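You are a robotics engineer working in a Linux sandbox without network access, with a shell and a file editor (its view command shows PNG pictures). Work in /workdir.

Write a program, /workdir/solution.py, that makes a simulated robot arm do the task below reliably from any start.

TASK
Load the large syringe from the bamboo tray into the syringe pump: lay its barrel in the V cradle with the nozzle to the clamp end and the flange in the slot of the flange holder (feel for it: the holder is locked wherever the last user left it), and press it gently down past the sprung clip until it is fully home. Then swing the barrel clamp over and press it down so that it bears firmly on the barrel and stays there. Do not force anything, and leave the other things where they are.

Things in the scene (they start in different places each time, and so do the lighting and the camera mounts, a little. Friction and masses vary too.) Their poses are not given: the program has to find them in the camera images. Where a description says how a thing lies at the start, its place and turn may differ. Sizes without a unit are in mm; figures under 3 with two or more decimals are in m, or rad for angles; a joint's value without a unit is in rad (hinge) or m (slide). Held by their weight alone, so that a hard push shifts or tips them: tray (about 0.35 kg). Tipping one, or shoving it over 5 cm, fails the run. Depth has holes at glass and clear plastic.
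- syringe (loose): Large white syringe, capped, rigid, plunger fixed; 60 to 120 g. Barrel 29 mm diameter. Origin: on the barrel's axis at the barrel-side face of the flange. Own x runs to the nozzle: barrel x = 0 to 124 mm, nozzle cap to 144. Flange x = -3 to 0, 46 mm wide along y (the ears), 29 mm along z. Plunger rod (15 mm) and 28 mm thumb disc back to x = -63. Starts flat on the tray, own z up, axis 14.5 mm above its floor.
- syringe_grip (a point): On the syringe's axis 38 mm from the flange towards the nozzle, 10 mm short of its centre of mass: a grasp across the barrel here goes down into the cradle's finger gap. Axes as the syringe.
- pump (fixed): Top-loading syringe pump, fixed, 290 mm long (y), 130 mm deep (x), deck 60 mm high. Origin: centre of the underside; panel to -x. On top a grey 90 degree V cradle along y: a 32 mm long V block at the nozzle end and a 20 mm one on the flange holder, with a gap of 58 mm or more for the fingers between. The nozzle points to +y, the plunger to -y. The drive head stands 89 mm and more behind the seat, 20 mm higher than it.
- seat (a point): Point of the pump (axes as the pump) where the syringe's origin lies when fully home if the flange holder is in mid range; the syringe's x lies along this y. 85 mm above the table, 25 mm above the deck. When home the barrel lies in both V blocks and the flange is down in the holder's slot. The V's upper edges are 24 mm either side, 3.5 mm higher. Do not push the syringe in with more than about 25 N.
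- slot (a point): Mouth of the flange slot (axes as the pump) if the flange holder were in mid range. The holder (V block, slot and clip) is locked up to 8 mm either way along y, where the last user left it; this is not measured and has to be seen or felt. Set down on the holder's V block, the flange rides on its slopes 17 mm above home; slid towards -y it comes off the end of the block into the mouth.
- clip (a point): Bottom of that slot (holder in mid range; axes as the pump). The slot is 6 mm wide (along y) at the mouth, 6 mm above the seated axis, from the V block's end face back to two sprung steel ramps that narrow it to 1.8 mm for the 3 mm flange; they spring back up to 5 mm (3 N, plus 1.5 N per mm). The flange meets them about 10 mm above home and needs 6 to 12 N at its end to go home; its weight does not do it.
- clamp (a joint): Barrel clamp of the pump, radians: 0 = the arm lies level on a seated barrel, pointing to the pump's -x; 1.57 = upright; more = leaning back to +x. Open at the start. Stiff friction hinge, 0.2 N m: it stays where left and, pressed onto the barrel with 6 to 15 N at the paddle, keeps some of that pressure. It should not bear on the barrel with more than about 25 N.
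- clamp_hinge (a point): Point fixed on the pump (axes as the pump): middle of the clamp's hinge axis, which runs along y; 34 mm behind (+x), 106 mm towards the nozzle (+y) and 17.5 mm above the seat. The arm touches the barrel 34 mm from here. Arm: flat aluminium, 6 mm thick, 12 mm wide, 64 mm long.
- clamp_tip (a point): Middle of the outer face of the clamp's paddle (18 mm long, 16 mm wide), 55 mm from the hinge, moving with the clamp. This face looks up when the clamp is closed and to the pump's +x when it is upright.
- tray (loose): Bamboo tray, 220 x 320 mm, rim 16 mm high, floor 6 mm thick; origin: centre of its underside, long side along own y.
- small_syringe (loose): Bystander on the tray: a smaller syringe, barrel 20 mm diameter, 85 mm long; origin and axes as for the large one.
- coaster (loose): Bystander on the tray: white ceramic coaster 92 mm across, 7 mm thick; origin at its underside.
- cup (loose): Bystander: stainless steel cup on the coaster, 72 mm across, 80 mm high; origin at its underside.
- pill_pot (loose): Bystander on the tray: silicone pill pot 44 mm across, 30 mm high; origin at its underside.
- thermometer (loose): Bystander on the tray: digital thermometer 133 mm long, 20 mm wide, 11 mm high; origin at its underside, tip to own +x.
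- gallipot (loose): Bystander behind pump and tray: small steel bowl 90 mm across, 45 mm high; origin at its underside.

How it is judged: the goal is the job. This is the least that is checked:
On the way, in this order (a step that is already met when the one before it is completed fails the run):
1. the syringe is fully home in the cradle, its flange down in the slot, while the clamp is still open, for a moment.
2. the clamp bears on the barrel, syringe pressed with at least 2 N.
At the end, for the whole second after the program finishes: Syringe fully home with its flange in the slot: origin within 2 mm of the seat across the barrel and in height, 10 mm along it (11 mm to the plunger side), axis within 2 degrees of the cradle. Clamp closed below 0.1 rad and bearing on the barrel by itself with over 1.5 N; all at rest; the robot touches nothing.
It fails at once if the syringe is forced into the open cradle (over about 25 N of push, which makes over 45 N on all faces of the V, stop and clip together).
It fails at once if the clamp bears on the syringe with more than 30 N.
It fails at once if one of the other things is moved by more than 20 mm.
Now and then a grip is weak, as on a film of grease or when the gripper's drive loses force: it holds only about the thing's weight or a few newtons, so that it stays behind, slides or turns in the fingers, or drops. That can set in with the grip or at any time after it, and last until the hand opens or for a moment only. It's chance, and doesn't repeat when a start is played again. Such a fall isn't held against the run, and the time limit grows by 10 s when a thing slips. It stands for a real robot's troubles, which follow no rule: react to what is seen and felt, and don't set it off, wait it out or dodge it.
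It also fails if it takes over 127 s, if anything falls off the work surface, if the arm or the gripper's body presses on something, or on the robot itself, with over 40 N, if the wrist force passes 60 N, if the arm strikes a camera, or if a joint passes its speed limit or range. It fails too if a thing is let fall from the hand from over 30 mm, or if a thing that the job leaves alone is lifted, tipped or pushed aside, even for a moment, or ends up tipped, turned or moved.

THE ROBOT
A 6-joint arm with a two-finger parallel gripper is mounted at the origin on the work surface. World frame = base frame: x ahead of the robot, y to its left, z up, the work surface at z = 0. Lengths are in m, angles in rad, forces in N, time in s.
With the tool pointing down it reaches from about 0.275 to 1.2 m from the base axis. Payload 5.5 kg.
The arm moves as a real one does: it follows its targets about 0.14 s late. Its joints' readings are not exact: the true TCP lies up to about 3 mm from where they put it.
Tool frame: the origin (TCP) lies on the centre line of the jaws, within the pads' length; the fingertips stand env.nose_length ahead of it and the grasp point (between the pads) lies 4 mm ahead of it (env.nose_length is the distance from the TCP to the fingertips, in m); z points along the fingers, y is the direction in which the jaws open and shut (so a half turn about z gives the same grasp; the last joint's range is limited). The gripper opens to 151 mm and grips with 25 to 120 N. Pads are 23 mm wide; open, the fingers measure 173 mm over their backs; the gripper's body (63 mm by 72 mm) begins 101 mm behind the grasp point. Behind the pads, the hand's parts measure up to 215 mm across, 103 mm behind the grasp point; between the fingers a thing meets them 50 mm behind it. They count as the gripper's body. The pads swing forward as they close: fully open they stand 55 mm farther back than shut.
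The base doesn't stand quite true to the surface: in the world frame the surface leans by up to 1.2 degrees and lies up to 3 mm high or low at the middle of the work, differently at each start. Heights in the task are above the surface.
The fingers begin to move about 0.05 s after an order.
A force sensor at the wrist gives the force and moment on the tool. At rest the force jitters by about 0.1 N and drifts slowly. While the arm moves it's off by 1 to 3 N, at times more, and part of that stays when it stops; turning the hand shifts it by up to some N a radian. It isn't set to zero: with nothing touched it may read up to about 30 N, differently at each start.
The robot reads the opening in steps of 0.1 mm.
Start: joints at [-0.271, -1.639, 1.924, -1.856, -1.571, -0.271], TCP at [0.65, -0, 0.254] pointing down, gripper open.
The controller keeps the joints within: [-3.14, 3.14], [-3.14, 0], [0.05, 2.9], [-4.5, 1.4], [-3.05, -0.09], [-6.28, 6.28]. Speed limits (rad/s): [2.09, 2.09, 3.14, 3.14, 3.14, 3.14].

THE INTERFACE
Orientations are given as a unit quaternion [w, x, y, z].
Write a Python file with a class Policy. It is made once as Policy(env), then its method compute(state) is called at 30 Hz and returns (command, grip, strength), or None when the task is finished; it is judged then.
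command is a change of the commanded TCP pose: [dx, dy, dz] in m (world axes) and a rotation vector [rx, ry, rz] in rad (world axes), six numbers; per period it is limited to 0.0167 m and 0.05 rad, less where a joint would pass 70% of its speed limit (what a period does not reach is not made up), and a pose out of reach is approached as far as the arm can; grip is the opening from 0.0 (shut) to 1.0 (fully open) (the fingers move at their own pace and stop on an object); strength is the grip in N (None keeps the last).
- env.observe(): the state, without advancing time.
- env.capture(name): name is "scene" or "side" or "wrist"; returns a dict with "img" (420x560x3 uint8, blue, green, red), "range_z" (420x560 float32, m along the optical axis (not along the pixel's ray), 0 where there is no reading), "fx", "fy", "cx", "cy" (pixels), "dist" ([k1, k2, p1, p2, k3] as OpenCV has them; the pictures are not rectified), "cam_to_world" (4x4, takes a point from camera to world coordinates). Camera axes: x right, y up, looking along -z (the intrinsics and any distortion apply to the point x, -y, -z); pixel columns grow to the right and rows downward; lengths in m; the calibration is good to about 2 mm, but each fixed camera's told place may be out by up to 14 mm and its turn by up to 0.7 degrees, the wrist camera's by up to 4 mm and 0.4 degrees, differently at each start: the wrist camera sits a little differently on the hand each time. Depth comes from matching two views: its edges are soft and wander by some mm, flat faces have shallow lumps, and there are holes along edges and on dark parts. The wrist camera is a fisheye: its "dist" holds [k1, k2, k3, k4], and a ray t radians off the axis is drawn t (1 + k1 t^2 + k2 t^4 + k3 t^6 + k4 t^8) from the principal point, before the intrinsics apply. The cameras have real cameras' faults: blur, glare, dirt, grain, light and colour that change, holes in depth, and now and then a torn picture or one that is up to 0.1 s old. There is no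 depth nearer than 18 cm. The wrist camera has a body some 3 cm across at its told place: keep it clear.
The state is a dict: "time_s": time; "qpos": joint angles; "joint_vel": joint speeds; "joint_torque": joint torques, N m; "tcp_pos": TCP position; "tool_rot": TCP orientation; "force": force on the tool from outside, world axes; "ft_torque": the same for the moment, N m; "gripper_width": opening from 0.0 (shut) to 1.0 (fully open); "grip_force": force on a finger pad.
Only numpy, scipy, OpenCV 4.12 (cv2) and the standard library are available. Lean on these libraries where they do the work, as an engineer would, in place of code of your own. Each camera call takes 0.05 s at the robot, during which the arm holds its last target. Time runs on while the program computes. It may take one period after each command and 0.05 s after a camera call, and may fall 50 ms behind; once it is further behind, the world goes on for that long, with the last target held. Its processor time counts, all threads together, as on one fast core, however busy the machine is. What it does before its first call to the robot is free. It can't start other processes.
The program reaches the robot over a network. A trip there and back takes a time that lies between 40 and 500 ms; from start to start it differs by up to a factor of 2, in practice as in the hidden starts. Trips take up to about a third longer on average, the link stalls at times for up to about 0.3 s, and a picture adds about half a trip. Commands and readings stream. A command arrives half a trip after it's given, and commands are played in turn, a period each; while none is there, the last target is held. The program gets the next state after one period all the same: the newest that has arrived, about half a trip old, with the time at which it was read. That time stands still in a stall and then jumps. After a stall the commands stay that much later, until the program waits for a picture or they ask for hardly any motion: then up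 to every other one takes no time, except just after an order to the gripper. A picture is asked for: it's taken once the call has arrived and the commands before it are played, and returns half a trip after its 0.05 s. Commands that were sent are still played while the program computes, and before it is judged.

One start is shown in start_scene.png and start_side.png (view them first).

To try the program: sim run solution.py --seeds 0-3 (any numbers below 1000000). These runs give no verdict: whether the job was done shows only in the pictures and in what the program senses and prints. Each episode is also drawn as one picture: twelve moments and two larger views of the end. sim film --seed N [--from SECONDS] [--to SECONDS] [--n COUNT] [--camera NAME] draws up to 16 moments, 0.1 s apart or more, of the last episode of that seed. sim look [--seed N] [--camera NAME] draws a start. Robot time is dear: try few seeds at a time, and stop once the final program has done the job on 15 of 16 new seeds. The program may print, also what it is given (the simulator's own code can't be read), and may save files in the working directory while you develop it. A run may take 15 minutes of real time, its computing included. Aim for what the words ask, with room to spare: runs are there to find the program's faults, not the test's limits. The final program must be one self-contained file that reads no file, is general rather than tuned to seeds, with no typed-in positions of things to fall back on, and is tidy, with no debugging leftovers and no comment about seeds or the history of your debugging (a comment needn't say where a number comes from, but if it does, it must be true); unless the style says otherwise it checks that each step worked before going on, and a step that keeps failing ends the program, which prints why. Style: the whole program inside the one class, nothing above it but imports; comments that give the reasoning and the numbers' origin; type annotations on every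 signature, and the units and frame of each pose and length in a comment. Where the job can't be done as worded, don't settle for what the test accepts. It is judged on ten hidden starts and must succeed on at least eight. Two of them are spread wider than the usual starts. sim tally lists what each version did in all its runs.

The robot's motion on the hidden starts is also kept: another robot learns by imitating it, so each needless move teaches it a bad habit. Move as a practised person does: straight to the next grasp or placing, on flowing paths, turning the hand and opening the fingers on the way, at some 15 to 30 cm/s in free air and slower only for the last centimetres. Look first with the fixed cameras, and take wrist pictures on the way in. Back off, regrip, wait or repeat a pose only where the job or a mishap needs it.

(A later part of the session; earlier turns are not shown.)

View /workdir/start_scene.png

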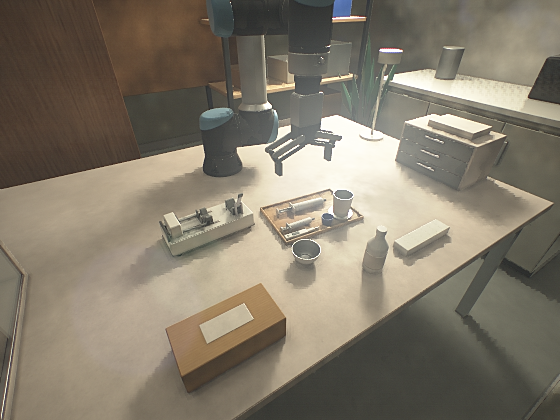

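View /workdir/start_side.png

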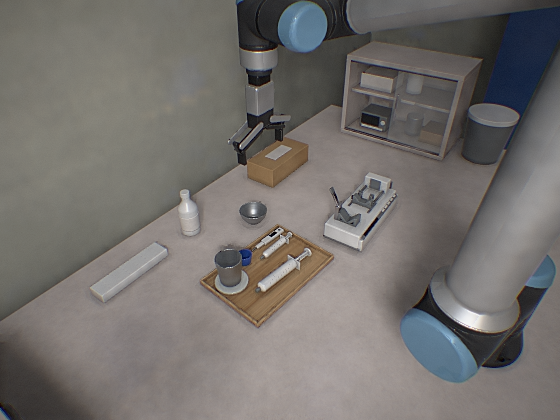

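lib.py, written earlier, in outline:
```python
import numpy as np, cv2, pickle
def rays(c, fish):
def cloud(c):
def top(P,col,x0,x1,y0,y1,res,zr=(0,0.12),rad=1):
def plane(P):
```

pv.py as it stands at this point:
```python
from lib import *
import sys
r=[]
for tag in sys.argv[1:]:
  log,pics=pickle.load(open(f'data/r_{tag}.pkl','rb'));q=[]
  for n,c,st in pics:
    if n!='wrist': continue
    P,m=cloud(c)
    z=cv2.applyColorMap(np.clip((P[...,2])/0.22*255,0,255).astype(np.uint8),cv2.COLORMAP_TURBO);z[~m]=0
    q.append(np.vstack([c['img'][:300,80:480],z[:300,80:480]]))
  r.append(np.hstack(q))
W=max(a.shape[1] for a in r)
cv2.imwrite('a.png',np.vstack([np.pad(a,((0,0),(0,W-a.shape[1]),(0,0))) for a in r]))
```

```bash
cd /workdir; cat > solution.py <<'E'
from collections.abc import Callable, Generator, Iterable, Sequence
from typing import Any

import cv2
import numpy as np
from scipy import fft
from scipy.interpolate import BSpline
from scipy.ndimage import map_coordinates
from scipy.optimize import least_squares
from scipy.spatial import cKDTree
from scipy.spatial.transform import Rotation


class Policy:
    """Loads the large syringe into the pump and closes the barrel clamp on it.

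    The fixed cameras tell roughly where things are. One wrist picture on the way to the syringe
    sets the grasp. A second, over the pump, shows the held syringe and the flange holder
    together, so the camera's own error cancels. Touch takes over for the last 25 mm. Only depth
    is used, because the wrist camera's colour picture is at times black.

    Units: mm, rad, N and s; m only where the robot is read or commanded. A pose is a 4x4 matrix
    from a thing's frame to the world frame, unless its comment names another frame. Frames:
      syringe  origin at the flange's barrel-side face, x to the nozzle, y along the ears;
      seat     origin at the seat, x to the pump's back, y to the nozzle end, z up;
      home     the seat frame shifted along y to where the flange holder is locked;
      tool     origin at the TCP, z along the fingers, y along the jaws, x to the wrist camera.
    Steps that move the robot are generators which yield the TCP pose for each period.
    """

    Steps = Generator[np.ndarray, None, Any]
    Model = tuple[np.ndarray, np.ndarray]  # signed distances on a 1 mm grid, and its low corner

    RATE = 30.0  # periods per s
    UP = np.array([0.0, 0.0, 1.0])

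    # Sizes given with the task, mm.
    RADIUS = 14.5  # of the barrel
    SEAT_HEIGHT = 85.0  # above the table
    TRAY_FLOOR = 6.0  # above the table
    FULL_OPENING = 151.0
    HINGE = np.array([34.0, 106.0, 17.5])  # of the clamp, seat frame
    # The syringe's axes in the seat frame when it is home.
    SEATED = np.array([[0.0, -1, 0], [1, 0, 0], [0, 0, 1]])
    # The tool's axes in the syringe's frame: down, with the camera over the plunger, from where
    # it sees the flange.
    GRASP_AXES = np.diag([-1.0, 1, -1])

    # The fixed cameras' height maps cover the arm's reach (world x, y in mm). The span has 150 mm
    # to spare, so that the circular correlation does not join opposite edges.
    MAP_CORNER = np.array([150.0, -600.0])
    MAP_SPAN = (950, 1350)

    # TCP height above the table for crossing, mm: the upright clamp reaches 167, and a held
    # syringe hangs 25 below the TCP.
    CRUISE = 208.0
    APPROACH_OPENING = 50.0  # mm: 10 either side of the barrel, yet clear of its neighbours
    # Measured by wrist depth, tool frame, mm: a finger's front face (x) and, at that opening,
    # its pad's upper shoulder (z).
    FINGER_MARKS = np.array([10.8, 0.0, -19.3])
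    FINGER_THICKNESS = 10.5  # mm, by wrist depth

    # Measured while pressing the syringe on its seat, N/mm: the arm alone, and with the fingers.
    ARM_STIFFNESS = 30.0
    SEAT_STIFFNESS = 20.0
    FLANGE_STIFFNESS = 7.0
    # The 3 mm flange is aimed at the middle of the 6 mm mouth (home y, mm).
    MOUTH = -1.5

    def __init__(self, env: Any) -> None:
        self.env = env
        self.nose = 1000 * env.nose_length  # TCP to shut fingertips, mm
        self.rng = np.random.default_rng(0)
        self.rays: dict[str, np.ndarray] = {}  # per camera: each pixel's point at unit depth
        self.syringe_model = self._bake(self._syringe_shape, (-80, -40, -40), (160, 40, 40))
        self.body_model = self._bake(self._body_shape, (-100, -165, -85), (85, 180, 40))
        self.holder_model = self._bake(self._holder_shape, (-55, -40, -40), (55, 45, 30))
        # The levels part table / deck / blocks / air, and floor / rod / barrel / air.
        self.pump_stencils = self._stencils(self.body_model, self.SEAT_HEIGHT, 6, (30, 76, 118), 30)
        self.syringe_stencils = self._stencils(
            self.syringe_model, self.TRAY_FLOOR + self.RADIUS, 5, (13, 23, 48), 22)

        self.goal: np.ndarray | None = None  # commanded TCP pose
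        self.opening = self.FULL_OPENING  # ordered, mm
        self.strength = 50.0  # ordered, N
        self.camera_error: np.ndarray | None = None  # of wrist points, tool frame, mm
        self.plane = np.zeros(3)  # the table: world z = plane . (x, y, 1), mm
        self.cloud = np.empty((0, 0, 3))  # the last wrist picture's points, world, mm
        self.seat = np.eye(4)  # pose of the seat frame
        self.holder = 0.0  # the flange holder's offset along seat y, mm
        self.hand = np.eye(4)  # pose of the tool in the held syringe's frame
        self.spot = np.eye(4)  # the syringe's first pose: a free place to lay it down again
        self.steps = self._job()

    def compute(self, state: dict[str, Any]) -> tuple[np.ndarray, float, float] | None:
        self._read(state)
        if self.goal is None:
            self.goal = self.tcp
        try:
            goal = next(self.steps)  # TCP pose
        except StopIteration:
            return None
        except RuntimeError as reason:
            print(f"Stopped: {reason}.")
            return None
        command = np.r_[(goal[:3, 3] - self.goal[:3, 3]) / 1000, self._between(self.goal, goal)]
        self.goal = goal
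        return command, self.opening / self.FULL_OPENING, self.strength

    def _read(self, state: dict[str, Any]) -> None:
        axes = Rotation.from_quat(np.roll(state["tool_rot"], -1)).as_matrix()
        self.tcp = self._pose(1000 * np.asarray(state["tcp_pos"]), axes)  # measured TCP pose
        self.force = np.asarray(state["force"], float)  # world axes, N, not zeroed
        self.width = self.FULL_OPENING * state["gripper_width"]  # mm
        self.grip_force = state["grip_force"]  # N
        self.wrist_angle = state["qpos"][5]  # rad

    @property
    def home(self) -> np.ndarray:
        """Pose of the home frame."""
        return self.seat @ self._pose([0, self.holder, 0])

    # ------------------------------------------------------------------ the job

    def _job(self) -> Steps:
        views = self._survey()
        self.seat, score = self._locate(views, self.pump_stencils)
        if score < 2.2:
            raise RuntimeError("the fixed cameras do not show the pump")
        syringe = yield from self._find([self._locate(views, self.syringe_stencils)[0]])  # pose
        self.spot = syringe

        tries = 0
        while not self._is_home(syringe):
            tries += 1
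            if tries > 6:
                raise RuntimeError("the syringe is still not home after six tries")
            if self._is_in_slot(syringe):
                yield from self._press_home(syringe)
                syringe = yield from self._inspect()
            else:
                syringe = yield from self._load(syringe)

        for _ in range(3):
            pressed = yield from self._close_clamp()
            syringe = yield from self._inspect(clamp_closed=True)
            if not self._is_home(syringe):
                raise RuntimeError("the syringe left its seat under the clamp")
            if pressed and self._clamp_angle() < 0.1:
                print("Done: the syringe is home and the clamp is pressed on it.")
                return
        raise RuntimeError("the clamp does not stay down on the barrel")

    def _load(self, syringe: np.ndarray) -> Steps:
        """Takes the syringe from its pose to the cradle; returns the pose it is then seen in."""
        if not (yield from self._pick(syringe)):
            print("The grip did not take.")
            return (yield from self._find([syringe]))

        # Hovering 15 mm towards the nozzle shows the holder beside the thin plunger rod.
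        hover = self.home @ self._pose([0, 15 + self.hand[0, 3], self.CRUISE - self.SEAT_HEIGHT],
                                       self.SEATED @ self.GRASP_AXES)  # TCP pose
        yield from self._fly(hover, holding=True)
        for _ in range(3):
            if self._holding():
                yield from self._look()
            if not self._holding():
                print("The syringe slipped out of the hand.")
                return (yield from self._find_dropped(syringe))
            self._see_pump()
            self._see_held_syringe()
            if np.linalg.norm(self._between(self._pose([0, 0, 0], self.GRASP_AXES), self.hand)) > 0.45:
                print("The syringe has turned in the hand; laying it down to grip it anew.")
                yield from self._lay_down()
                return (yield from self._find([self.spot]))
            if (yield from self._insert()):
                self.opening = self.APPROACH_OPENING
                yield from self._hold(0.25)
                return (yield from self._inspect())
            print("The flange did not enter the slot; looking again.")
            yield from self._travel(hover, holding=True)
        raise RuntimeError("the flange does not find the slot")

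    def _find(self, guesses: Iterable[np.ndarray]) -> Steps:
        """Looks down on each guessed pose of the syringe in turn; returns its true pose."""
        for guess in guesses:
            view = self._pose(guess[:3, 3], self._axes(guess[:3, 0] * [1, 1, 0], self.UP))
            view = view @ self._pose([53, 0, 125], self.GRASP_AXES)  # TCP pose, whole syringe in view
            if np.linalg.norm((self._into(self.seat, view[:3, 3]) - self.HINGE)[:2]) < 130:
                view[2, 3] = max(view[2, 3], self._cruise())
            if self.goal[2, 3] < self._cruise():
                # An empty hand that is still low opens only wide enough to let go.
                self.opening = self.APPROACH_OPENING
                yield from self._hold(0.1)
            self.opening = self.APPROACH_OPENING
            yield from self._fly(view)
            for _ in range(2):
                yield from self._look()
                syringe = self._see_syringe()  # pose
                if syringe is not None:
                    return syringe
        raise RuntimeError("the syringe is nowhere to be seen")

    def _find_dropped(self, picked: np.ndarray) -> Steps:
        """Finds a syringe that was picked up at the given pose and then lost; returns its pose."""
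        fell = self.last_held @ np.linalg.inv(self.hand)  # the syringe's pose when last felt
        if np.linalg.norm(fell[:3, 3] - picked[:3, 3]) < 60:
            guesses = [picked]
        else:
            # The fixed cameras' stencil only fits a syringe that lies flat on the tray or table.
            seen, score = self._locate(self._survey(), self.syringe_stencils)
            fell[2, 3] = self.seat[2, 3]
            guesses = [seen, fell] if score > 2.7 else [fell, seen]
        cradle = self.home @ self._pose([0, 0, 0], self.SEATED)
        return (yield from self._find(guesses + [fell @ self._pose([-120, 0, 0]), cradle, self.spot]))

    def _pick(self, syringe: np.ndarray) -> Steps:
        """Grips the barrel of the syringe at the given pose; returns whether the grip took."""
        upright = self._pose(syringe[:3, 3], self._axes(syringe[:3, 0], self._normal()))  # pose
        along, self.opening, reach = self._free_grasp(upright)
        # Gripping the barrel, the pads stand 1 mm short of their shut length.
        grasp = upright @ self._pose([along, 0, self.nose - 1 - reach], self.GRASP_AXES)  # TCP pose
        self.hand = np.linalg.inv(syringe) @ grasp
        turning = np.linalg.norm(self._between(self.goal, grasp)) > 0.4
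        above = self._from(grasp, [0, 0, -100 if turning else -45])  # world, mm
        yield from self._travel(grasp, [above], speed=220, level=(0, 90 if turning else 25))
        # The pads swing forward as they squeeze and would drive the syringe into the tray: close
        # the last millimetres gently, and rise by that swing meanwhile.
        yield from self._hold(0.1)
        for done in np.linspace(0, 1, 10):
            self.opening = 33 - 11 * done
            yield grasp @ self._pose([0, 0, -0.8 * done])
        self.opening = 0.0
        for _ in range(int(1.2 * self.RATE)):
            yield self.goal
            if self.grip_force > 0.6 * self.strength:
                break
        return self._holding() and self.width < 32 and self.grip_force > 0.6 * self.strength

    def _free_grasp(self, syringe: np.ndarray) -> tuple[float, float, float]:
        """The grasp on the syringe (pose) whose fingers meet least in the last wrist picture.

        Returns, in mm: its place along the barrel, the opening, and how far the fingertips reach
        below the axis (9 leaves 5.5 to the floor). All places fit the cradle's finger gap.
        """
        x, y, z = abs(self._into(syringe, self._points()) * [0, 1, 0]).T
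        x, y, z = self._into(syringe, self._points()).T
        near = (abs(x - 50) < 45) & (abs(y) < 75) & (z > -12) & (z < 85)
        x, y, z = x[near], abs(y[near]), z[near]

        def obstacles(grasp: tuple[float, float, float]) -> int:
            along, opening, reach = grasp
            fingers = (abs(x - along) < 13.5) & (abs(y - opening / 2 - 5) < 7) & (z > -reach - 1)
            links = (abs(x - along) < 25) & (z > 40)
            return max(np.count_nonzero(fingers | links), 15)  # a few stray points mean nothing

        return min(((along, opening, reach) for reach in (9, 4) for along in (38, 46, 54, 60)
                    for opening in (self.APPROACH_OPENING, 39)), key=obstacles)

    def _insert(self) -> Steps:
        """Lowers the flange into the slot and presses; returns False if it could not enter."""
        self.ref = seated = self.home @ self._pose([0, 0, 0], self.SEATED) @ self.hand  # TCP pose

        def at(offset: Sequence[float]) -> np.ndarray:  # TCP pose for an offset from home, mm
            return self._shifted(seated, offset)

        # The flange's lower edge reaches the top of the clip 20.5 mm above home.
        yield from self._travel(at([0, self.MOUTH, 25]), [at([0, self.MOUTH, 65])[:3, 3]],
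                                speed=200, level=(0, 20), holding=True)
        zero = yield from self._free_force()
        for _ in range(4):
            blocked = yield from self._push(seated, zero, firm=7, top=22, bottom=14.5,
                                            stiffness=self.FLANGE_STIFFNESS)
            if not blocked:
                break
            _, y, z = self._offset(seated, self.tcp)
            if z > 24:
                return False
            if z > 18.5:
                # Higher than the V block's slopes (17 mm), so it stands on the clip.
                yield from self._travel(at([0, y + 2.5, 24]), [at([0, y, 24])[:3, 3]], speed=30)
            elif not (yield from self._feel_for_slot(seated, zero)):
                return False
        else:
            return False
        # Whether it is really home is judged from the picture that follows.
        yield from self._push(seated, zero, firm=10, top=2, bottom=-3, centre=True, drift=1.0)
        return True

    def _feel_for_slot(self, seated: np.ndarray, zero: np.ndarray) -> Steps:
        """Slides a flange that stands on the V block back until it meets the sprung clip.

        seated: the TCP pose at home; zero: the free force reading. Returns whether it was felt.
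        """
        _, y, z = self._offset(seated, self.tcp)
        z = min(z + 2, 19)  # off the slopes, but below the top of the clip
        yield from self._travel(self._shifted(seated, [0, y, z]), speed=20)
        for back in np.arange(0, 18, 4 / self.RATE):  # the holder's range is 16 mm; 4 mm/s
            yield self._shifted(seated, [0, y - back, z])
            if (self.force - zero) @ self.seat[:3, 1] > 2:  # the clip is preloaded with 3 N
                y = self._offset(seated, self.tcp)[1] + 1.3
                yield from self._travel(self._shifted(seated, [0, y, z]), speed=20)
                return True
        return False

    def _press_home(self, syringe: np.ndarray) -> Steps:
        """Presses a syringe (pose) that stands high in the slot home, with the shut fingertips."""
        print("The syringe stands high in the slot; pressing it home.")
        self.opening = 0.0
        # Over the holder's V block nearly all of the push reaches the flange.
        touch = self.home @ self._pose([0, 22, self.RADIUS + self.nose], self.SEATED @ self.GRASP_AXES)
        self.ref = touch
        high = self._into(self.home, syringe[:3, 3])[2]  # mm above home
        over = self._shifted(touch, [0, 0, max(self._offset(touch, self.goal)[2], 50)])
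        yield from self._travel(self._shifted(touch, [0, 0, high + 3]), [over[:3, 3]], speed=200)
        zero = yield from self._free_force()
        yield from self._push(touch, zero, firm=12, top=2, bottom=-3)

    def _inspect(self, clamp_closed: bool = False) -> Steps:
        """Lifts the hand off and looks into the cradle; returns the syringe's pose.

        With the clamp open the look is taken from above the place where closing it begins.
        """
        place = [-10, 135, 110] if clamp_closed else [84, self.HINGE[1], 120]  # seat frame, mm
        view = self.seat @ self._pose(place, self.SEATED @ self.GRASP_AXES)  # TCP pose
        corner = self._into(self.seat, self.goal[:3, 3]) * [1, 1, 0] + [0, 0, place[2]]
        for goal in self._travel(view, [self._from(self.seat, corner)], speed=250):
            if self._into(self.seat, goal[:3, 3])[2] > 65:  # the fingertips are clear of the barrel
                self.opening = 0.0
            yield goal
        for _ in range(2):
            yield from self._look()
            syringe = self._see_syringe()  # pose
            if syringe is not None:
                self._see_pump(syringe)
                return syringe
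        fell = self._locate(self._survey(), self.syringe_stencils)[0]
        return (yield from self._find([fell, self.home @ self._pose([0, 0, 0], self.SEATED)]))

    def _is_in_slot(self, syringe: np.ndarray) -> bool:
        """Whether the syringe (pose) lies along the cradle with its flange inside the slot."""
        (x, y, z), axis = self._into(self.home, syringe[:3, 3]), syringe[:3, 0] @ self.seat[:3, :3]
        return abs(x) < 5 and -4 < y < 2 and -3 < z < 16 and axis[1] > 0.97 and abs(axis[0]) < 0.07

    def _is_home(self, syringe: np.ndarray) -> bool:
        """Whether both ends of the barrel (pose) lie on the cradle's axis, inside the 2 mm allowed."""
        ends = self._into(self.home, self._from(syringe, [[0, 0, 0], [105, 0, 0]]))
        print("   ends", ends.ravel())
        return self._is_in_slot(syringe) and abs(ends[:, [0, 2]]).max() < 1.5

    def _close_clamp(self) -> Steps:
        """Sweeps the clamp over with the shut fingers and presses it; returns whether it bore."""
        start = self._clamp_angle()
        print("   clamp", start)
        # The fingers' leading lower edge follows the paddle's outer face, 3 mm off the arm's
        # middle. It starts low on the paddle and ends with the fingertips centred on it.
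        angles = np.linspace(min(start + 0.15, np.pi / 2), 0.05, 12)
        radii = np.interp(angles, [0, np.pi / 2], [55 + self.FINGER_THICKNESS, 49])
        edge = np.c_[3 * np.sin(angles) - radii * np.cos(angles), 0 * angles,
                     3 * np.cos(angles) + radii * np.sin(angles)]  # from the hinge, seat axes, mm
        # It comes down 8 mm behind the paddle's tip.
        behind = np.array([max(-64 * np.cos(start) + 3, edge[0, 0]) + 8, 0, edge[0, 2] - 2 * (start > 1.4)])
        edge = np.vstack([behind * [1, 1, 0] + [0, 0, 78], behind, edge[1:]])
        path = self._from(self.seat, self.HINGE + edge + [self.FINGER_THICKNESS, 0, self.nose])
        self.ref = closed = self.seat @ self._pose(self.HINGE + [-55, 0, 3 + self.nose],
                                        self.SEATED @ self.GRASP_AXES)  # TCP pose on the paddle
        zero = self.force  # the arm has just stood still for a picture
        yield from self._travel(self._pose(path[-1], closed[:3, :3]), path[:-1], speed=110)
        # The paddle should get 6 to 15 N.
        return (yield from self._push(closed, zero, firm=9, top=2, bottom=-4))

    def _lay_down(self) -> Steps:
        """Lays a syringe that has turned in the hand back on its first place and lets go."""
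        upright = self._pose([0, 0, 0], self.GRASP_AXES)
        turn = self._between(upright, self.hand)  # of the hand, syringe axes
        # The hand takes up to 0.6 rad of it. What is left of a roll falls flat when let go; what
        # is left of a pitch turns out in the fingers as the lower end meets the tray.
        tilt = self._turn(turn * min(1, 0.6 / np.linalg.norm(turn)))
        end = self.spot @ self._pose([self.hand[0, 3], 0, 24], tilt @ self.GRASP_AXES)  # TCP pose
        tips = np.array([[144.0, 0, 0], [-63, 0, 0]])  # syringe frame, mm
        tips = self._from(end @ np.linalg.inv(self.hand), tips) - end[:3, 3]  # from the TCP, world axes
        low = tips[tips[:, 2].argmin()]
        level = self.spot[:3, 0] * np.sign(low @ self.spot[:3, 0]) * np.linalg.norm(low)
        arc = [level - np.linalg.norm(low) * v / np.linalg.norm(v) for v in (low, low + level)]
        yield from self._fly(self._pose(end[:3, 3] + arc[0], end[:3, :3]), holding=True)
        self.strength = 25.0
        yield from self._travel(end, [end[:3, 3] + arc[1]], speed=60)
        yield from self._hold(0.2)
        self.opening, self.strength = 42.0, 50.0
        yield from self._hold(0.3)
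        yield from self._travel(self._pose(end[:3, 3] + 50 * self.UP, end[:3, :3]))

    # ------------------------------------------------------------------ moving and feeling

    def _holding(self) -> bool:
        """The squeezed barrel keeps the jaws about 25 mm apart."""
        return self.width > 21

    def _cruise(self) -> float:
        """World z of the TCP for crossing the pump, mm."""
        return self.plane @ [*self.seat[:2, 3], 1] + self.CRUISE

    def _hold(self, seconds: float) -> Steps:
        for _ in range(round(seconds * self.RATE)):
            yield self.goal

    def _fly(self, end: np.ndarray, holding: bool = False) -> Steps:
        """Goes to a TCP pose: up, across at cruising height and down, in one arc."""
        start, cruise = self.goal[:3, 3], self._cruise()
        via = []  # world, mm
        if np.linalg.norm((end[:3, 3] - start)[:2]) > 40:
            via = [np.r_[p[:2], cruise] for p in (start, end[:3, 3]) if p[2] < cruise - 10]
        # Low down, the hand does not turn: the syringe's ends would swing into its neighbours.
        level = [max(cruise - 110 - p[2], 0) for p in (start, end[:3, 3])]
        yield from self._travel(end, via, level=level, holding=holding)

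    def _travel(self, end: np.ndarray, via: Sequence[np.ndarray] = (), speed: float = 320,
                level: Sequence[float] = (0, 0), holding: bool = False) -> Steps:
        """Goes to a TCP pose on a smooth path that rounds off the corners `via` (world, mm).

        speed: the peak, mm/s. level: the first and last mm of the path, over which the hand does
        not turn. holding: the move brakes early if the syringe is lost.
        """
        start = self.goal
        corners = np.array([start[:3, 3], *via, end[:3, 3]])
        # Extra control points on long legs keep the rounding within 100 mm of its corner.
        controls = [corners[0]]
        for a, b in zip(corners, corners[1:]):
            controls += list(np.linspace(a, b, 2 + int(np.linalg.norm(b - a) / 150))[1:])
        degree = min(len(controls) - 1, 2)
        knots = np.r_[[0] * degree, np.linspace(0, 1, len(controls) - degree + 1), [1] * degree]
        path = BSpline(knots, np.array(controls), degree)(np.linspace(0, 1, 300))
        along = np.r_[0, np.cumsum(np.linalg.norm(np.diff(path, axis=0), axis=1) + 1e-9)]
        length = along[-1]

        turn = self._between(start, end)
        if abs(self.wrist_angle - turn[2]) > 5.4:  # the last joint ends at 6.28: go round the other way
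            turn *= 1 - 2 * np.pi / np.linalg.norm(turn)
        first, last = np.minimum(level, 0.35 * length)
        share = (length - first - last) / length  # of the path, over which the hand turns
        # The smoothstep's peak rate is 1.5 times its mean; 1.4 rad/s and 800 mm/s^2 at most.
        seconds = max(1.5 * length / speed, 1.5 * np.linalg.norm(turn) / (1.4 * share),
                      np.sqrt(6 * length / 800))
        t, pace, step = 0.0, 1.0, 1 / np.ceil(seconds * self.RATE)
        while t < 1 - 1e-9 and pace > 0:
            t = min(t + pace * step, 1)
            s = length * t * t * (3 - 2 * t)
            turned = np.clip((s - first) / (share * length), 0, 1)
            yield self._pose([np.interp(s, along, c) for c in path.T],
                             self._turn(turned * turn) @ start[:3, :3])
            if holding and self._holding():
                self.last_held = self.tcp
            elif holding:
                pace -= 0.1

    def _free_force(self) -> Steps:
        """Lets the readings catch up with a hand that touches nothing; returns the force then."""
        for _ in range(int(1.5 * self.RATE)):
            yield self.goal
            if np.linalg.norm(self.tcp[:3, 3] - self.goal[:3, 3]) < 1.0:
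                break
        return self.force

    def _push(self, aim: np.ndarray, zero: np.ndarray, firm: float, top: float, bottom: float,
              stiffness: float = SEAT_STIFFNESS, centre: bool = False, drift: float = 0) -> Steps:
        """Presses along the pump's -z; returns True at `firm` N, False on passing `bottom`.

        Heights are in mm above the TCP pose `aim`; a hard stop may lie anywhere below `top`.
        Readings are half a second behind the orders, so the order is kept on a leash: it leads the
        last measured height by no more than a stop of that stiffness (N/mm) could take at 5 N
        over `firm`. zero: the free force reading, world axes. centre: yield to side forces, so
        that the barrel slides to the bottom of the V. drift: mm to move along y on the way down.
        """
        order = self._offset(aim, self.goal)  # seat axes, mm
        side = order[:2].copy()
        drag, firm_for = 0.0, 0
        for _ in range(int(10 * self.RATE)):
            seen, force = self._offset(aim, self.tcp), (self.force - zero) @ self.seat[:3, :3]
            if seen[2] < bottom:
                return False
            if top < seen[2] < top + 3:  # the clip's or hinge's friction, not yet the stop
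                drag += 0.3 * (force[2] - drag)
            needed = min(max(firm, drag + 4), firm + 5)
            firm_for += force[2] > needed
            if force[2] > needed and (not centre or abs(force[0]) < 1.5 or firm_for > 2 * self.RATE):
                return True
            lead = (needed + 5 - force[2]) / stiffness + force[2] / self.ARM_STIFFNESS
            lowest = max(min(seen[2], top) - lead, seen[2] - 6)
            if force[2] < needed + 5:
                order[2] = np.clip(lowest, order[2] - 12 / self.RATE, order[2])
            if centre:
                if seen[2] > top + 2:
                    order[1] = side[1] + drift * np.interp(order[2], [7, 13], [1, 0])
                else:
                    order[:2] += 0.3 * (seen[:2] + force[:2] / [15, 25] - order[:2])
            yield self._shifted(aim, order)
        return False

    def _offset(self, aim: np.ndarray, pose: np.ndarray) -> np.ndarray:
        """Where one TCP pose lies from another, seat axes, mm."""
        return (pose[:3, 3] - aim[:3, 3]) @ self.seat[:3, :3]

    def _shifted(self, aim: np.ndarray, offset: Sequence[float]) -> np.ndarray:
        """A TCP pose moved by an offset in seat axes, mm."""
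        return self._pose(aim[:3, 3] + self.seat[:3, :3] @ offset, aim[:3, :3])

    # ------------------------------------------------------------------ the fixed cameras

    def _capture(self, name: str) -> np.ndarray:
        """A camera's picture as rows x columns x 3 world points in mm, NaN where it has no depth."""
        shot = self.env.capture(name)
        depth = 1000 * shot["range_z"]
        if name not in self.rays:
            matrix = np.array([[shot["fx"], 0, shot["cx"]], [0, shot["fy"], shot["cy"]], [0, 0, 1]])
            pixels = np.indices(depth.shape, np.float32)[::-1].reshape(2, -1).T[:, None].copy()
            undistort = cv2.fisheye.undistortPoints if name == "wrist" else cv2.undistortPoints
            flat = undistort(pixels, matrix, np.array(shot["dist"], float)).reshape(*depth.shape, 2)
            self.rays[name] = np.dstack([flat[..., 0], -flat[..., 1], -np.ones_like(depth)])
        camera = np.array(shot["cam_to_world"], float)[:3] * [1, 1, 1, 1000]  # pose
        return cv2.transform(self.rays[name] * np.where(depth > 0, depth, np.nan)[..., None], camera)

    @staticmethod
    def _table(cloud: np.ndarray) -> np.ndarray:
        """The plane z = a x + b y + c (world, mm) through the bare table in a picture."""
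        points = cloud[::4, ::4].reshape(-1, 3)
        points = points[(abs(points - [600, 0, 0]) < [400, 650, 40]).all(axis=1)]
        terms = np.c_[points[:, :2], np.ones(len(points))]
        near = np.ones(len(points), bool)
        for band in (20, 12, 8, 5, 4, 4):
            plane = np.linalg.lstsq(terms[near], points[near, 2], rcond=None)[0]
            near = abs(terms @ plane - points[:, 2]) < band
        return plane

    def _survey(self) -> list[np.ndarray]:
        """Each fixed camera's points: world x, y and height above its own view of the table, mm."""
        views = []
        for name in ("side", "scene"):
            cloud = self._capture(name)
            plane = self._table(cloud)
            points = cloud[(abs(cloud - [550, 0, 0]) < [400, 600, 190]).all(axis=2)]
            points[:, 2] -= points[:, :2] @ plane[:2] + plane[2]
            views.append(points)
        return views

    def _stencils(self, model: Model, lift: float, cell: int, levels: Sequence[float],
                  margin: int) -> dict[str, Any]:
        """Spectra of a model's outline at three levels above the table, turned in 10 degree steps.

        A stencil is positive where the model stands above its level and negative elsewhere, out to
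        `margin`. lift: the height of the model's origin; cell: the map's grid. All in mm.
        """
        field, corner = model
        top = np.where(field <= 0, np.arange(field.shape[2]) + corner[2] + lift, 0).max(axis=2)
        top = np.pad(top, margin)
        disc = cv2.getStructuringElement(cv2.MORPH_ELLIPSE, (2 * margin + 1,) * 2)
        region = cv2.dilate((top > 0).astype(np.uint8), disc) > 0
        layers = []
        for level in levels:
            above, below = top > level, region & (top <= level)
            layers.append(above / max(above.sum(), 1) - below / below.sum())
        layers = cv2.blur(np.dstack(layers).astype(np.float32), (cell, cell)) * cell ** 2
        size = [fft.next_fast_len(span // cell, True) for span in self.MAP_SPAN]
        x, y = np.meshgrid(*[fft.fftfreq(n, 1 / n) * cell for n in size], indexing="ij")
        yaws, turned = np.radians(np.arange(0, 360, 10)), []
        for yaw in yaws:
            u = np.cos(yaw) * x + np.sin(yaw) * y - corner[0] + margin
            v = np.cos(yaw) * y - np.sin(yaw) * x - corner[1] + margin
            turned.append(cv2.remap(layers, np.float32(v), np.float32(u), cv2.INTER_LINEAR))
        return {"cell": cell, "size": size, "levels": np.array(levels), "lift": lift, "yaws": yaws,
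                "spectra": fft.rfft2(np.moveaxis(turned, 3, 1)).conj()}

    def _locate(self, views: list[np.ndarray], stencils: dict[str, Any]) -> tuple[np.ndarray, float]:
        """A thing's rough pose and its score: 5 for a perfect match, 1 for bare table."""
        cell, size, yaws = stencils["cell"], stencils["size"], stencils["yaws"]
        scores = []
        for points in views:
            cells = np.rint((points[:, :2] - self.MAP_CORNER) / cell).astype(int)
            index = np.ravel_multi_index(cells.T, size)
            count, total = (
                cv2.GaussianBlur(np.float32(np.bincount(index, w, np.prod(size)).reshape(size)), (3, 3), 0.5)
                for w in (None, points[:, 2]))
            height = total / np.maximum(count, 1e-3)
            # Cells that the camera cannot see count neither way.
            signs = np.clip((height - stencils["levels"][:, None, None]) / 4, -1, 1) * (count > 0.1)
            spectrum = (stencils["spectra"] * fft.rfft2(np.float32(signs))).sum(axis=1)
            scores.append(fft.irfft2(spectrum, size))
        # Each camera may be some 15 mm out: let them agree within that, then take their mean.
        slack = round(15 / cell)
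        window = np.ones((2 * slack + 1,) * 2)
        both = np.mean([[cv2.dilate(s, window) for s in score] for score in scores], axis=0)
        turn, i, j = np.unravel_index(both.argmax(), both.shape)
        i, j = max(i - slack, 0), max(j - slack, 0)
        near = [score[turn, i:i + len(window), j:j + len(window)] for score in scores]
        peak = np.mean([np.unravel_index(s.argmax(), s.shape) for s in near], axis=0) + (i, j)
        before, best, after = (both[(turn + k) % len(yaws)].max() for k in (-1, 0, 1))
        yaw = yaws[turn] + yaws[1] * (after - before) / (2 * (2 * best - before - after) + 1e-9)
        place = [*(self.MAP_CORNER + cell * peak), stencils["lift"]]
        print("   locate", np.array(place), yaw, best)
        return self._pose(place, self._turn(yaw * self.UP)), float(best)

    # ------------------------------------------------------------------ the wrist camera

    def _look(self) -> Steps:
        """Takes a wrist picture once the arm, 0.14 s late, has stood for a picture's age of 0.1 s."""
        yield from self._hold(0.25)
        self.cloud = self._capture("wrist")
        self._read(self.env.observe())
        if self.camera_error is None:
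            self.camera_error = self._see_fingers()
        self.cloud = self.cloud - self.tcp[:3, :3] @ self.camera_error
        self.plane = self._table(self.cloud)

    def _points(self) -> np.ndarray:
        """The last wrist picture's valid points, world, mm."""
        return self.cloud[np.isfinite(self.cloud[..., 0])]

    def _normal(self) -> np.ndarray:
        """The table's unit normal, world axes."""
        normal = np.r_[-self.plane[:2], 1]
        return normal / np.linalg.norm(normal)

    def _see_fingers(self) -> np.ndarray:
        """How far from their true place the camera sees the open fingers, tool frame, mm."""
        points = self._into(self.tcp, self._points())
        pads, inner = [], []
        for sign in (1, -1):
            side = points * [1, sign, 1]
            side = side[(abs(side - [0, self.width / 2 + 5, -12]) < [20, 13, 20]).all(axis=1)]
            if np.count_nonzero(side[:, 2] > -12) < 50:
                return np.zeros(3)
            inner.append(np.percentile(side[side[:, 2] > -12, 1], 8))
            pads.append(side - [0, inner[-1], 0])
        x, y, z = np.vstack(pads).T  # y from the pad's gripping face
        front = np.median(x[(z > -10) & (y > 2) & (y < 8)])
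        shoulder = np.median(z[(z < -10) & (y < 2) & (x < front - 3)])
        print("   fingers", np.array([front, (inner[0] - inner[1]) / 2, shoulder]))
        error = np.array([front, (inner[0] - inner[1]) / 2, shoulder]) - self.FINGER_MARKS
        return np.clip(np.nan_to_num(error), -5.5, 5.5)  # 4 mm and 0.4 degrees at the most

    def _see_syringe(self) -> np.ndarray | None:
        """The pose of the syringe, however it lies in the last wrist picture, or None.

        Each surface point votes for the point one barrel radius beneath it along its normal.
        Only on a cylinder of that radius do the votes crowd onto a line.
        """
        valid = np.isfinite(self.cloud[..., 0])
        weight = cv2.GaussianBlur(np.float32(valid), (0, 0), 1.5)[::2, ::2]
        smooth = cv2.GaussianBlur(np.nan_to_num(self.cloud), (0, 0), 1.5)[::2, ::2]
        smooth /= np.maximum(weight, 1e-3)[..., None]
        normals = np.cross(np.gradient(smooth, axis=0), np.gradient(smooth, axis=1))
        normals /= np.linalg.norm(normals, axis=2, keepdims=True) + 1e-9
        height = smooth[..., 2] - smooth[..., :2] @ self.plane[:2] - self.plane[2]
        keep = (weight > 0.9) & (height > 18) & (height < 140) & (normals[..., 2] > 0.4)
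        votes = smooth[keep] - self.RADIUS * normals[keep]
        if len(votes) < 100:
            return None
        votes = votes[np.argsort(-cKDTree(votes).query_ball_point(votes, 2.5, return_length=True))[:500]]
        points = self._points()
        points = points[points[:, 2] - points[:, :2] @ self.plane[:2] - self.plane[2] > 12]

        for _ in range(3):
            # The line through two random votes that gathers the most others.
            a, b = votes[self.rng.integers(len(votes), size=(2, 150))]
            span = np.linalg.norm(b - a, axis=1, keepdims=True)
            rest = votes - (a + b)[:, None] / 2
            off = np.linalg.norm(np.cross(rest, ((b - a) / (span + 1e-6))[:, None]), axis=2)
            on = (off < 2) & (span > 15) & (span < 124) & (np.linalg.norm(rest, axis=2) < 80)
            on = on[on.sum(axis=1).argmax()]
            if on.sum() < 20:
                break
            axis, centre = np.float64(cv2.fitLine(np.float32(votes[on]), cv2.DIST_HUBER, 0, 0.01, 0.01)).reshape(2, 3)
            near = points[np.linalg.norm(np.cross(points - centre, axis), axis=1) < 28]
            # The flange and plunger settle which way it points and where along the line it lies.
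            options = [self._pose(centre - back * way, self._axes(way, self._normal()))
                       for way in (axis, -axis) for back in np.arange(0, 124, 1.5)]
            pose = self._fit_syringe(near, self._best_match(self._sample(near, 1500), options, 2.5))
            if self._support(near, pose) > 1800:
                return pose
            votes = votes[~on]
            if len(votes) < 30:
                break
        return None

    def _see_held_syringe(self) -> None:
        """Measures how the syringe sits in the hand; it may have slid or turned between the pads."""
        points = self._points()
        x, y, z = self._into(self.tcp, points).T
        fingers = (abs(x) < 24) & (abs(y) > 11) & (z < 30)
        points = points[(abs(x) < 130) & (abs(y) < 26) & (z < 85) & ~fingers]
        if len(points) < 200:
            raise RuntimeError("the camera does not show the syringe in the hand")
        pitches = np.radians([0, 5, -5, 10, -10, 16, -16, 23, -23, 30, -30, 40, -40, 50, 60, 70, 80, 90])
        turned = [self.tcp @ self._pose([0, 0, low], self.GRASP_AXES @ self._turn([0, pitch, 0]))
                  for pitch in pitches for low in range(0, 22, 3)]
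        options = [pose @ self._pose([-along, 0, 0]) for pose in turned for along in range(20, 75, 3)]
        pose = self._fit_syringe(points, self._best_match(self._sample(points, 250), options, 4))
        self.hand = np.linalg.inv(pose) @ self.tcp
        print("   hand", self.hand[:3, 3], np.degrees(self._between(self._pose([0, 0, 0], self.GRASP_AXES), self.hand)), self._support(points, pose))

    def _best_match(self, points: np.ndarray, poses: Sequence[np.ndarray], reach: float) -> np.ndarray:
        """The syringe pose that brings most of the points (world, mm) within `reach` mm."""
        poses = np.array(poses)
        local = (points - poses[:, None, :3, 3]) @ poses[:, :3, :3]
        match = np.maximum(reach - abs(self._distance(self.syringe_model, local)), 0)
        return poses[match.sum(axis=1).argmax()]

    def _fit_syringe(self, points: np.ndarray, pose: np.ndarray) -> np.ndarray:
        """Refines a syringe pose on points (world, mm)."""
        for reach, scale in ((5, 1.5), (3, 0.7)):
            # Only the flange's ears show the roll. They are few points: try it out coarsely first.
            local = self._into(pose, points)
            ears = (abs(local[:, 0] + 1.5) < 3.5) & (np.hypot(local[:, 1], local[:, 2]) > 17)
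            if reach == 3 and ears.sum() > 15:
                rolls = np.radians([0, *range(-80, 0, 20), *range(20, 100, 20)])
                pose = self._best_match(points[ears], [pose @ self._pose([0, 0, 0], self._turn([r, 0, 0])) for r in rolls], 2)
                local = self._into(pose, points)
            local = local[abs(self._distance(self.syringe_model, local)) < reach]
            flange = abs(local[:, 0] + 1.5) < 5.5
            local = np.vstack([self._sample(local[flange], 600), self._sample(local[~flange], 1400)])
            change = self._align(local, lambda p, _: self._distance(self.syringe_model, p), 6, scale)
            pose = pose @ self._nudge(change)
        return pose

    def _support(self, points: np.ndarray, pose: np.ndarray) -> float:
        """The area (mm^2) of a syringe pose that the points confirm, less what they contradict."""
        local = self._into(pose, points)
        distance = self._distance(self.syringe_model, local)
        up = pose[2, :3]
        beside = (distance > 3) & (distance < 12) & (local[:, 1:] @ up[1:] > 5) & (local[:, 0] > 5)
        on, off = (9 * len(np.unique(np.floor(points[group, :2] / 3) @ [1000, 1]))
                   for group in (abs(distance) < 1.5, beside))
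        print("   support", on, off)
        return on - 2 * off

    def _see_pump(self, syringe: np.ndarray | None = None) -> None:
        """Refines the seat's pose and the holder's offset; a syringe (pose) in it is left out."""
        place = self.seat[:2, 3]
        seat = self._pose([*place, self.plane @ [*place, 1] + self.SEAT_HEIGHT],
                          self._axes(np.cross(self.seat[:3, 1], self._normal()), self._normal()))
        points = self._points()
        points = points[(abs(self._into(seat, points) - [0, 0, -37]) < [105, 170, 60]).all(axis=1)]
        if syringe is not None:
            points = points[self._distance(self.syringe_model, self._into(syringe, points)) > 3]
        if len(points) < 3000:
            raise RuntimeError("the wrist camera does not show the pump")

        def distance(local: np.ndarray, holder: float) -> np.ndarray:  # seat frame, mm
            return np.minimum.reduce([self._distance(self.body_model, local),
                                      self._distance(self.holder_model, local - [0, holder, 0]),
                                      local[..., 2] + self.SEAT_HEIGHT])

        holder = self.holder
        few = self._into(seat, self._sample(points, 1000))
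        for axis, span in ((0, 30), (1, 30), (0, 6)):  # the fixed cameras' error, mm
            shifts = np.arange(-span, span + 1, 2.0)[:, None] * np.eye(3)[axis]
            misfit = np.minimum(abs(distance(few - shifts[:, None], holder)), 6).sum(axis=1)
            shift = shifts[misfit.argmin()]
            few, seat = few - shift, seat @ self._pose(shift)
        for scale, stride in ((2.5, 3), (0.8, 1)):
            local = self._into(seat, points)
            local = local[local[:, 2] > -45]
            by_holder = (abs(local[:, 0]) < 38) & (abs(local[:, 1] - 2) < 32)
            few = self._sample(local[by_holder], 700)
            holder = min(np.arange(-12.0, 13), key=lambda h: np.minimum(abs(distance(few, h)), 4).sum())
            # The bare deck fixes only height and tilt, so most of the points are spent elsewhere.
            deck = (abs(local[:, 2] + 25) < 2) & (distance(local + 6 * self.UP, holder) > 4)
            groups = ((deck, 400), (by_holder & ~deck, 1200), (~by_holder & ~deck, 1600))
            local = np.vstack([self._sample(local[group], count) for group, count in groups])
            change = self._align(local[::stride], lambda p, extra: distance(p, holder + extra[0]), 7, scale)
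            seat, holder = seat @ self._nudge(change), holder + change[6]
        local = self._into(self._nudge(change), local)
        fits = abs(distance(local, holder)) < 1.5
        print("   pump", self._into(self.home, self._from(seat, [0, holder, 0])), np.degrees(self._between(self.seat, seat)), holder, fits.mean(), np.count_nonzero(fits & (abs(local[:, 1] - holder - 2) < 18) & (local[:, 2] > -12)))
        if fits.mean() < 0.5:
            raise RuntimeError("what the wrist camera shows does not match the pump")
        self.seat, self.holder = seat, holder

    def _clamp_angle(self) -> float:
        """The clamp's angle in the last wrist picture, rad."""
        x, y, z = (self._into(self.seat, self._points()) - self.HINGE).T
        # Beyond the barrel and the hinge's bracket, only the arm's outer part stands above the hinge.
        paddle = (abs(y) < 7) & (abs(np.hypot(x, z) - 57) < 9) & (z > -1)
        print("   paddle", paddle.sum())
        if paddle.sum() < 15:
            raise RuntimeError("the wrist camera does not show the clamp")
        angle = np.median(np.arctan2(z[paddle], -x[paddle]))
        return float(angle - 3 / 57 * np.cos(angle))  # the face seen lies 3 mm off the arm's middle

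    def _align(self, points: np.ndarray, distance: Callable[[np.ndarray, np.ndarray], np.ndarray],
               count: int, scale: float) -> np.ndarray:
        """The nudge of a model (and any further unknowns) that best fits points in its frame, mm.

        The Cauchy loss of that scale (mm) ignores the stray points along depth edges. It is folded
        into the residuals, which lets Levenberg-Marquardt take full steps.
        """
        def residuals(change: np.ndarray) -> np.ndarray:
            gaps = distance(self._into(self._nudge(change), points), change[6:]) / scale
            return np.r_[np.sign(gaps) * np.sqrt(np.log1p(gaps ** 2)), change / 5]

        return least_squares(residuals, np.zeros(count), method="lm", ftol=1e-4, max_nfev=80).x

    def _sample(self, points: np.ndarray, count: int) -> np.ndarray:
        return points[self.rng.permutation(len(points))[:count]]

    # ------------------------------------------------------------------ shapes
    # Signed distances in mm. Sizes that the task does not give were read off wrist depth pictures.

    def _syringe_shape(self, x: np.ndarray, y: np.ndarray, z: np.ndarray) -> np.ndarray:
        """Syringe frame."""
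        meet, slab, r = self._meet, self._slab, np.hypot(y, z)
        return np.minimum.reduce([
            meet(slab(x, -1, 124), r - self.RADIUS),  # barrel
            meet(slab(x, 120, 144), r - 5),  # cap
            meet(slab(x, -3, 0), abs(y) - 23, abs(z) - 14.5),  # flange
            meet(slab(x, -62, 0), abs(y) - 7.5, abs(z) - 1),  # the rod's two crossed ribs
            meet(slab(x, -62, 0), abs(y) - 1, abs(z) - 7.5),
            meet(slab(x, -63, -60), r - 14)])  # thumb disc

    def _body_shape(self, x: np.ndarray, y: np.ndarray, z: np.ndarray) -> np.ndarray:
        """The pump's fixed parts, seat frame."""
        meet, slab = self._meet, self._slab
        panel = (z + 25 - 1.3 * (x + 58)) / np.hypot(1, 1.3)
        return np.minimum.reduce([
            meet(slab(x, -73, 57), slab(y, -139, 151), z + 25, panel),  # housing
            meet(np.hypot(abs(x) - 30, z + 17) - 4, slab(y, -135, 0)),  # guide rods
            meet(abs(x) - 40, slab(y, -123, -89), slab(z, -30, 20)),  # drive head
            meet(abs(x) - 41, slab(y, -138, -131), slab(z, -30, 0)),  # end plate
            self._v_block(x, y, z, 86, 118, -20)])

    def _holder_shape(self, x: np.ndarray, y: np.ndarray, z: np.ndarray) -> np.ndarray:
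        """The flange holder, home frame."""
        meet, slab = self._meet, self._slab
        return np.minimum.reduce([
            self._v_block(x, y, z, 0, 20, -11),
            meet(abs(x) - 35, slab(y, -16, 20), slab(z, -30, -18)),  # carriage
            meet(slab(abs(x), 13, 26), slab(y, -15.5, -10.5), slab(z, -30, 9)),  # spring posts
            meet(slab(abs(x), 13, 23), slab(z, -8, 6), abs(y + 0.3 * z + 5) - 0.8)])  # ramps

    def _v_block(self, x: np.ndarray, y: np.ndarray, z: np.ndarray, start: float, end: float,
                 floor: float) -> np.ndarray:
        """A V block from y = start to end, its groove cut off at z = floor."""
        groove = np.minimum((z - abs(x)) / np.sqrt(2) + self.RADIUS, z - floor)
        return self._meet(abs(x) - 31, self._slab(y, start, end), self._slab(z, -30, 3.5), groove)

    @staticmethod
    def _slab(value: np.ndarray, low: float, high: float) -> np.ndarray:
        return np.maximum(low - value, value - high)

    @staticmethod
    def _meet(*sides: np.ndarray) -> np.ndarray:
        """The intersection of shapes."""
        stack = np.array(np.broadcast_arrays(*sides))
        return np.linalg.norm(np.maximum(stack, 0), axis=0) + np.minimum(stack.max(axis=0), 0)

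    @staticmethod
    def _bake(shape: Callable[..., np.ndarray], low: Sequence[int], high: Sequence[int]) -> Model:
        """Tabulates a shape between two corners (mm), for quick look-ups while the robot waits."""
        ticks = [np.arange(a, b + 1, dtype=np.float32) for a, b in zip(low, high)]
        return np.float32(shape(*np.meshgrid(*ticks, indexing="ij", sparse=True))), np.array(low, float)

    @staticmethod
    def _distance(model: Model, points: np.ndarray) -> np.ndarray:
        """Signed distances to a model from points in its frame, mm."""
        field, corner = model
        return map_coordinates(field, np.moveaxis(points - corner, -1, 0), float, order=1, mode="nearest")

    # ------------------------------------------------------------------ poses

    @staticmethod
    def _pose(place: Sequence[float], axes: np.ndarray | None = None) -> np.ndarray:
        pose = np.eye(4)
        pose[:3, 3] = place
        if axes is not None:
            pose[:3, :3] = axes
        return pose

    def _nudge(self, change: np.ndarray) -> np.ndarray:
        """A small pose: a shift in mm and a turn in mm per 100 mm, so that both weigh alike."""
        return self._pose(change[:3], self._turn(change[3:6] / 100))

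    @staticmethod
    def _turn(vector: Sequence[float]) -> np.ndarray:
        """The rotation matrix of a rotation vector."""
        return cv2.Rodrigues(np.array(vector, float))[0]

    @staticmethod
    def _between(start: np.ndarray, end: np.ndarray) -> np.ndarray:
        """The rotation vector from one pose to another, in the axes that both are given in."""
        return Rotation.from_matrix(end[:3, :3] @ start[:3, :3].T).as_rotvec()

    @staticmethod
    def _axes(x: np.ndarray, up: np.ndarray) -> np.ndarray:
        """Axes with the given x, and z as near to `up` as can be."""
        x, y = x / np.linalg.norm(x), np.cross(up, x)
        y /= np.linalg.norm(y)
        return np.column_stack([x, y, np.cross(x, y)])

    @staticmethod
    def _into(pose: np.ndarray, points: np.ndarray) -> np.ndarray:
        """World points in the pose's frame."""
        return (points - pose[:3, 3]) @ pose[:3, :3]

    @staticmethod
    def _from(pose: np.ndarray, points: Any) -> np.ndarray:
        """Points of the pose's frame in the world."""
        return np.asarray(points, float) @ pose[:3, :3].T + pose[:3, 3]
E
sed -i '/x, y, z = abs(self._into(syringe, self._points()) \* \[0, 1, 0\]).T/d' solution.py
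cat > t3.py <<'E'
from lib import *
import time,solution
np.set_printoptions(precision=2,suppress=True,linewidth=200)
class E:
    nose_length=.022
    def capture(s,n): return s.d
    def observe(s): return s.st
e=E();p=solution.Policy(e);cv2.setNumThreads(1)
for tag in ('3680','7462','0013'):
    log,pics=pickle.load(open(f'data/r_{tag}.pkl','rb'));H=log[-1]['home'];p.camera_error=None;p.seat=H;p.holder=0
    for k in (2,3,4,5):
        e.d,e.st=pics[k][1:];t=time.process_time();list(p._look());print(tag,k)
        if k==2: S=p._see_syringe();print(p._free_grasp(S),np.degrees(p._between(p._pose([0,0,0],p._axes(S[:3,0],p._normal())),S)))
        if k in(3,4):
            p._see_pump()
            if tag!='3680': p._see_held_syringe()
        if k==5:
            S=p._see_syringe();p._see_pump(S);print(p._clamp_angle(),S is not None and p._is_home(S))
        print('   t',round(time.process_time()-t,2))
E
python3 t3.py
```

```text
   fingers [ 10.57   0.31 -19.96]
3680 2
   support 5085 18
(38, 50.0, 9) [ 0.43 -3.   -0.03]
   t 0.54
3680 3
   pump [ 0.04 -0.3  -0.65] [-0.04 -0.14  0.09] 6.314655904805769 0.8209375 523
   t 0.62
3680 4
   pump [-0.39 -0.03 -0.03] [-0.03  0.07  0.02] 4.527879493679225 0.88875 581
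   t 0.5
3680 5
   support 2961 1638
   support 3582 1998
   support 2304 2349
   pump [ 0.72 -0.29 -0.66] [ 0.05 -0.04  0.17] 7.3288852683377606 0.8028125 525
   paddle 284
2.0426362496373955 False
   t 0.98
   fingers [ 11.2   -3.04 -19.44]
7462 2
   support 4500 0
(38, 50.0, 9) [-0.02  0.5  -0.  ]
   t 0.56
7462 3
   pump [-3.58  0.31 -0.12] [ 0.12 -0.39  0.29] -2.9763104305396997 0.7478125 516
   support 2880 0
   hand [37.35  0.04 11.16] [ 0.5   0.05 -0.27] 2880
   t 1.13
7462 4
   pump [ 0.15 -0.34 -0.07] [-0.23  0.33 -0.16] -1.0267497636471925 0.80125 456
   support 2934 0
   hand [37.34 -0.02 11.05] [ 0.57 -0.02 -0.28] 2934
   t 1.01
7462 5
   support 5076 99
   pump [ 0.65  0.04 -0.31] [0.04 0.04 0.17] -0.39271178056490763 0.7415625 475
   paddle 167
   ends [  0.86   0.7    0.98   1.18 105.7    0.91]
1.9095731667678393 True
   t 0.76
   fingers [  9.67   0.41 -17.7 ]
0013 2
   support 5139 36
(38, 50.0, 9) [-0.08 -1.54 -0.02]
   t 0.61
0013 3
   pump [ 0.6  -0.85  1.32] [-0.12  0.39  0.22] 6.302179839100736 0.7815625 510
   support 3006 0
   hand [39.4  -0.07  8.99] [ 0.86 -0.07  0.17] 3006
   t 1.13
0013 4
   pump [0.15 0.09 0.52] [ 0.07 -0.15  0.17] 3.9024605415489013 0.8103125 366
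   support 3096 0
   hand [39.32 -0.14  8.79] [ 0.27 -0.11  0.16] 3096
   t 1.03
0013 5
   support 5220 126
   pump [-0.4  -0.66 -0.39] [ 0.    0.05 -0.12] 5.677706757755848 0.73625 449
   paddle 236
   ends [ -0.05   0.14   0.41  -0.1  105.14   0.46]
1.914578489865805 True
   t 0.78
```

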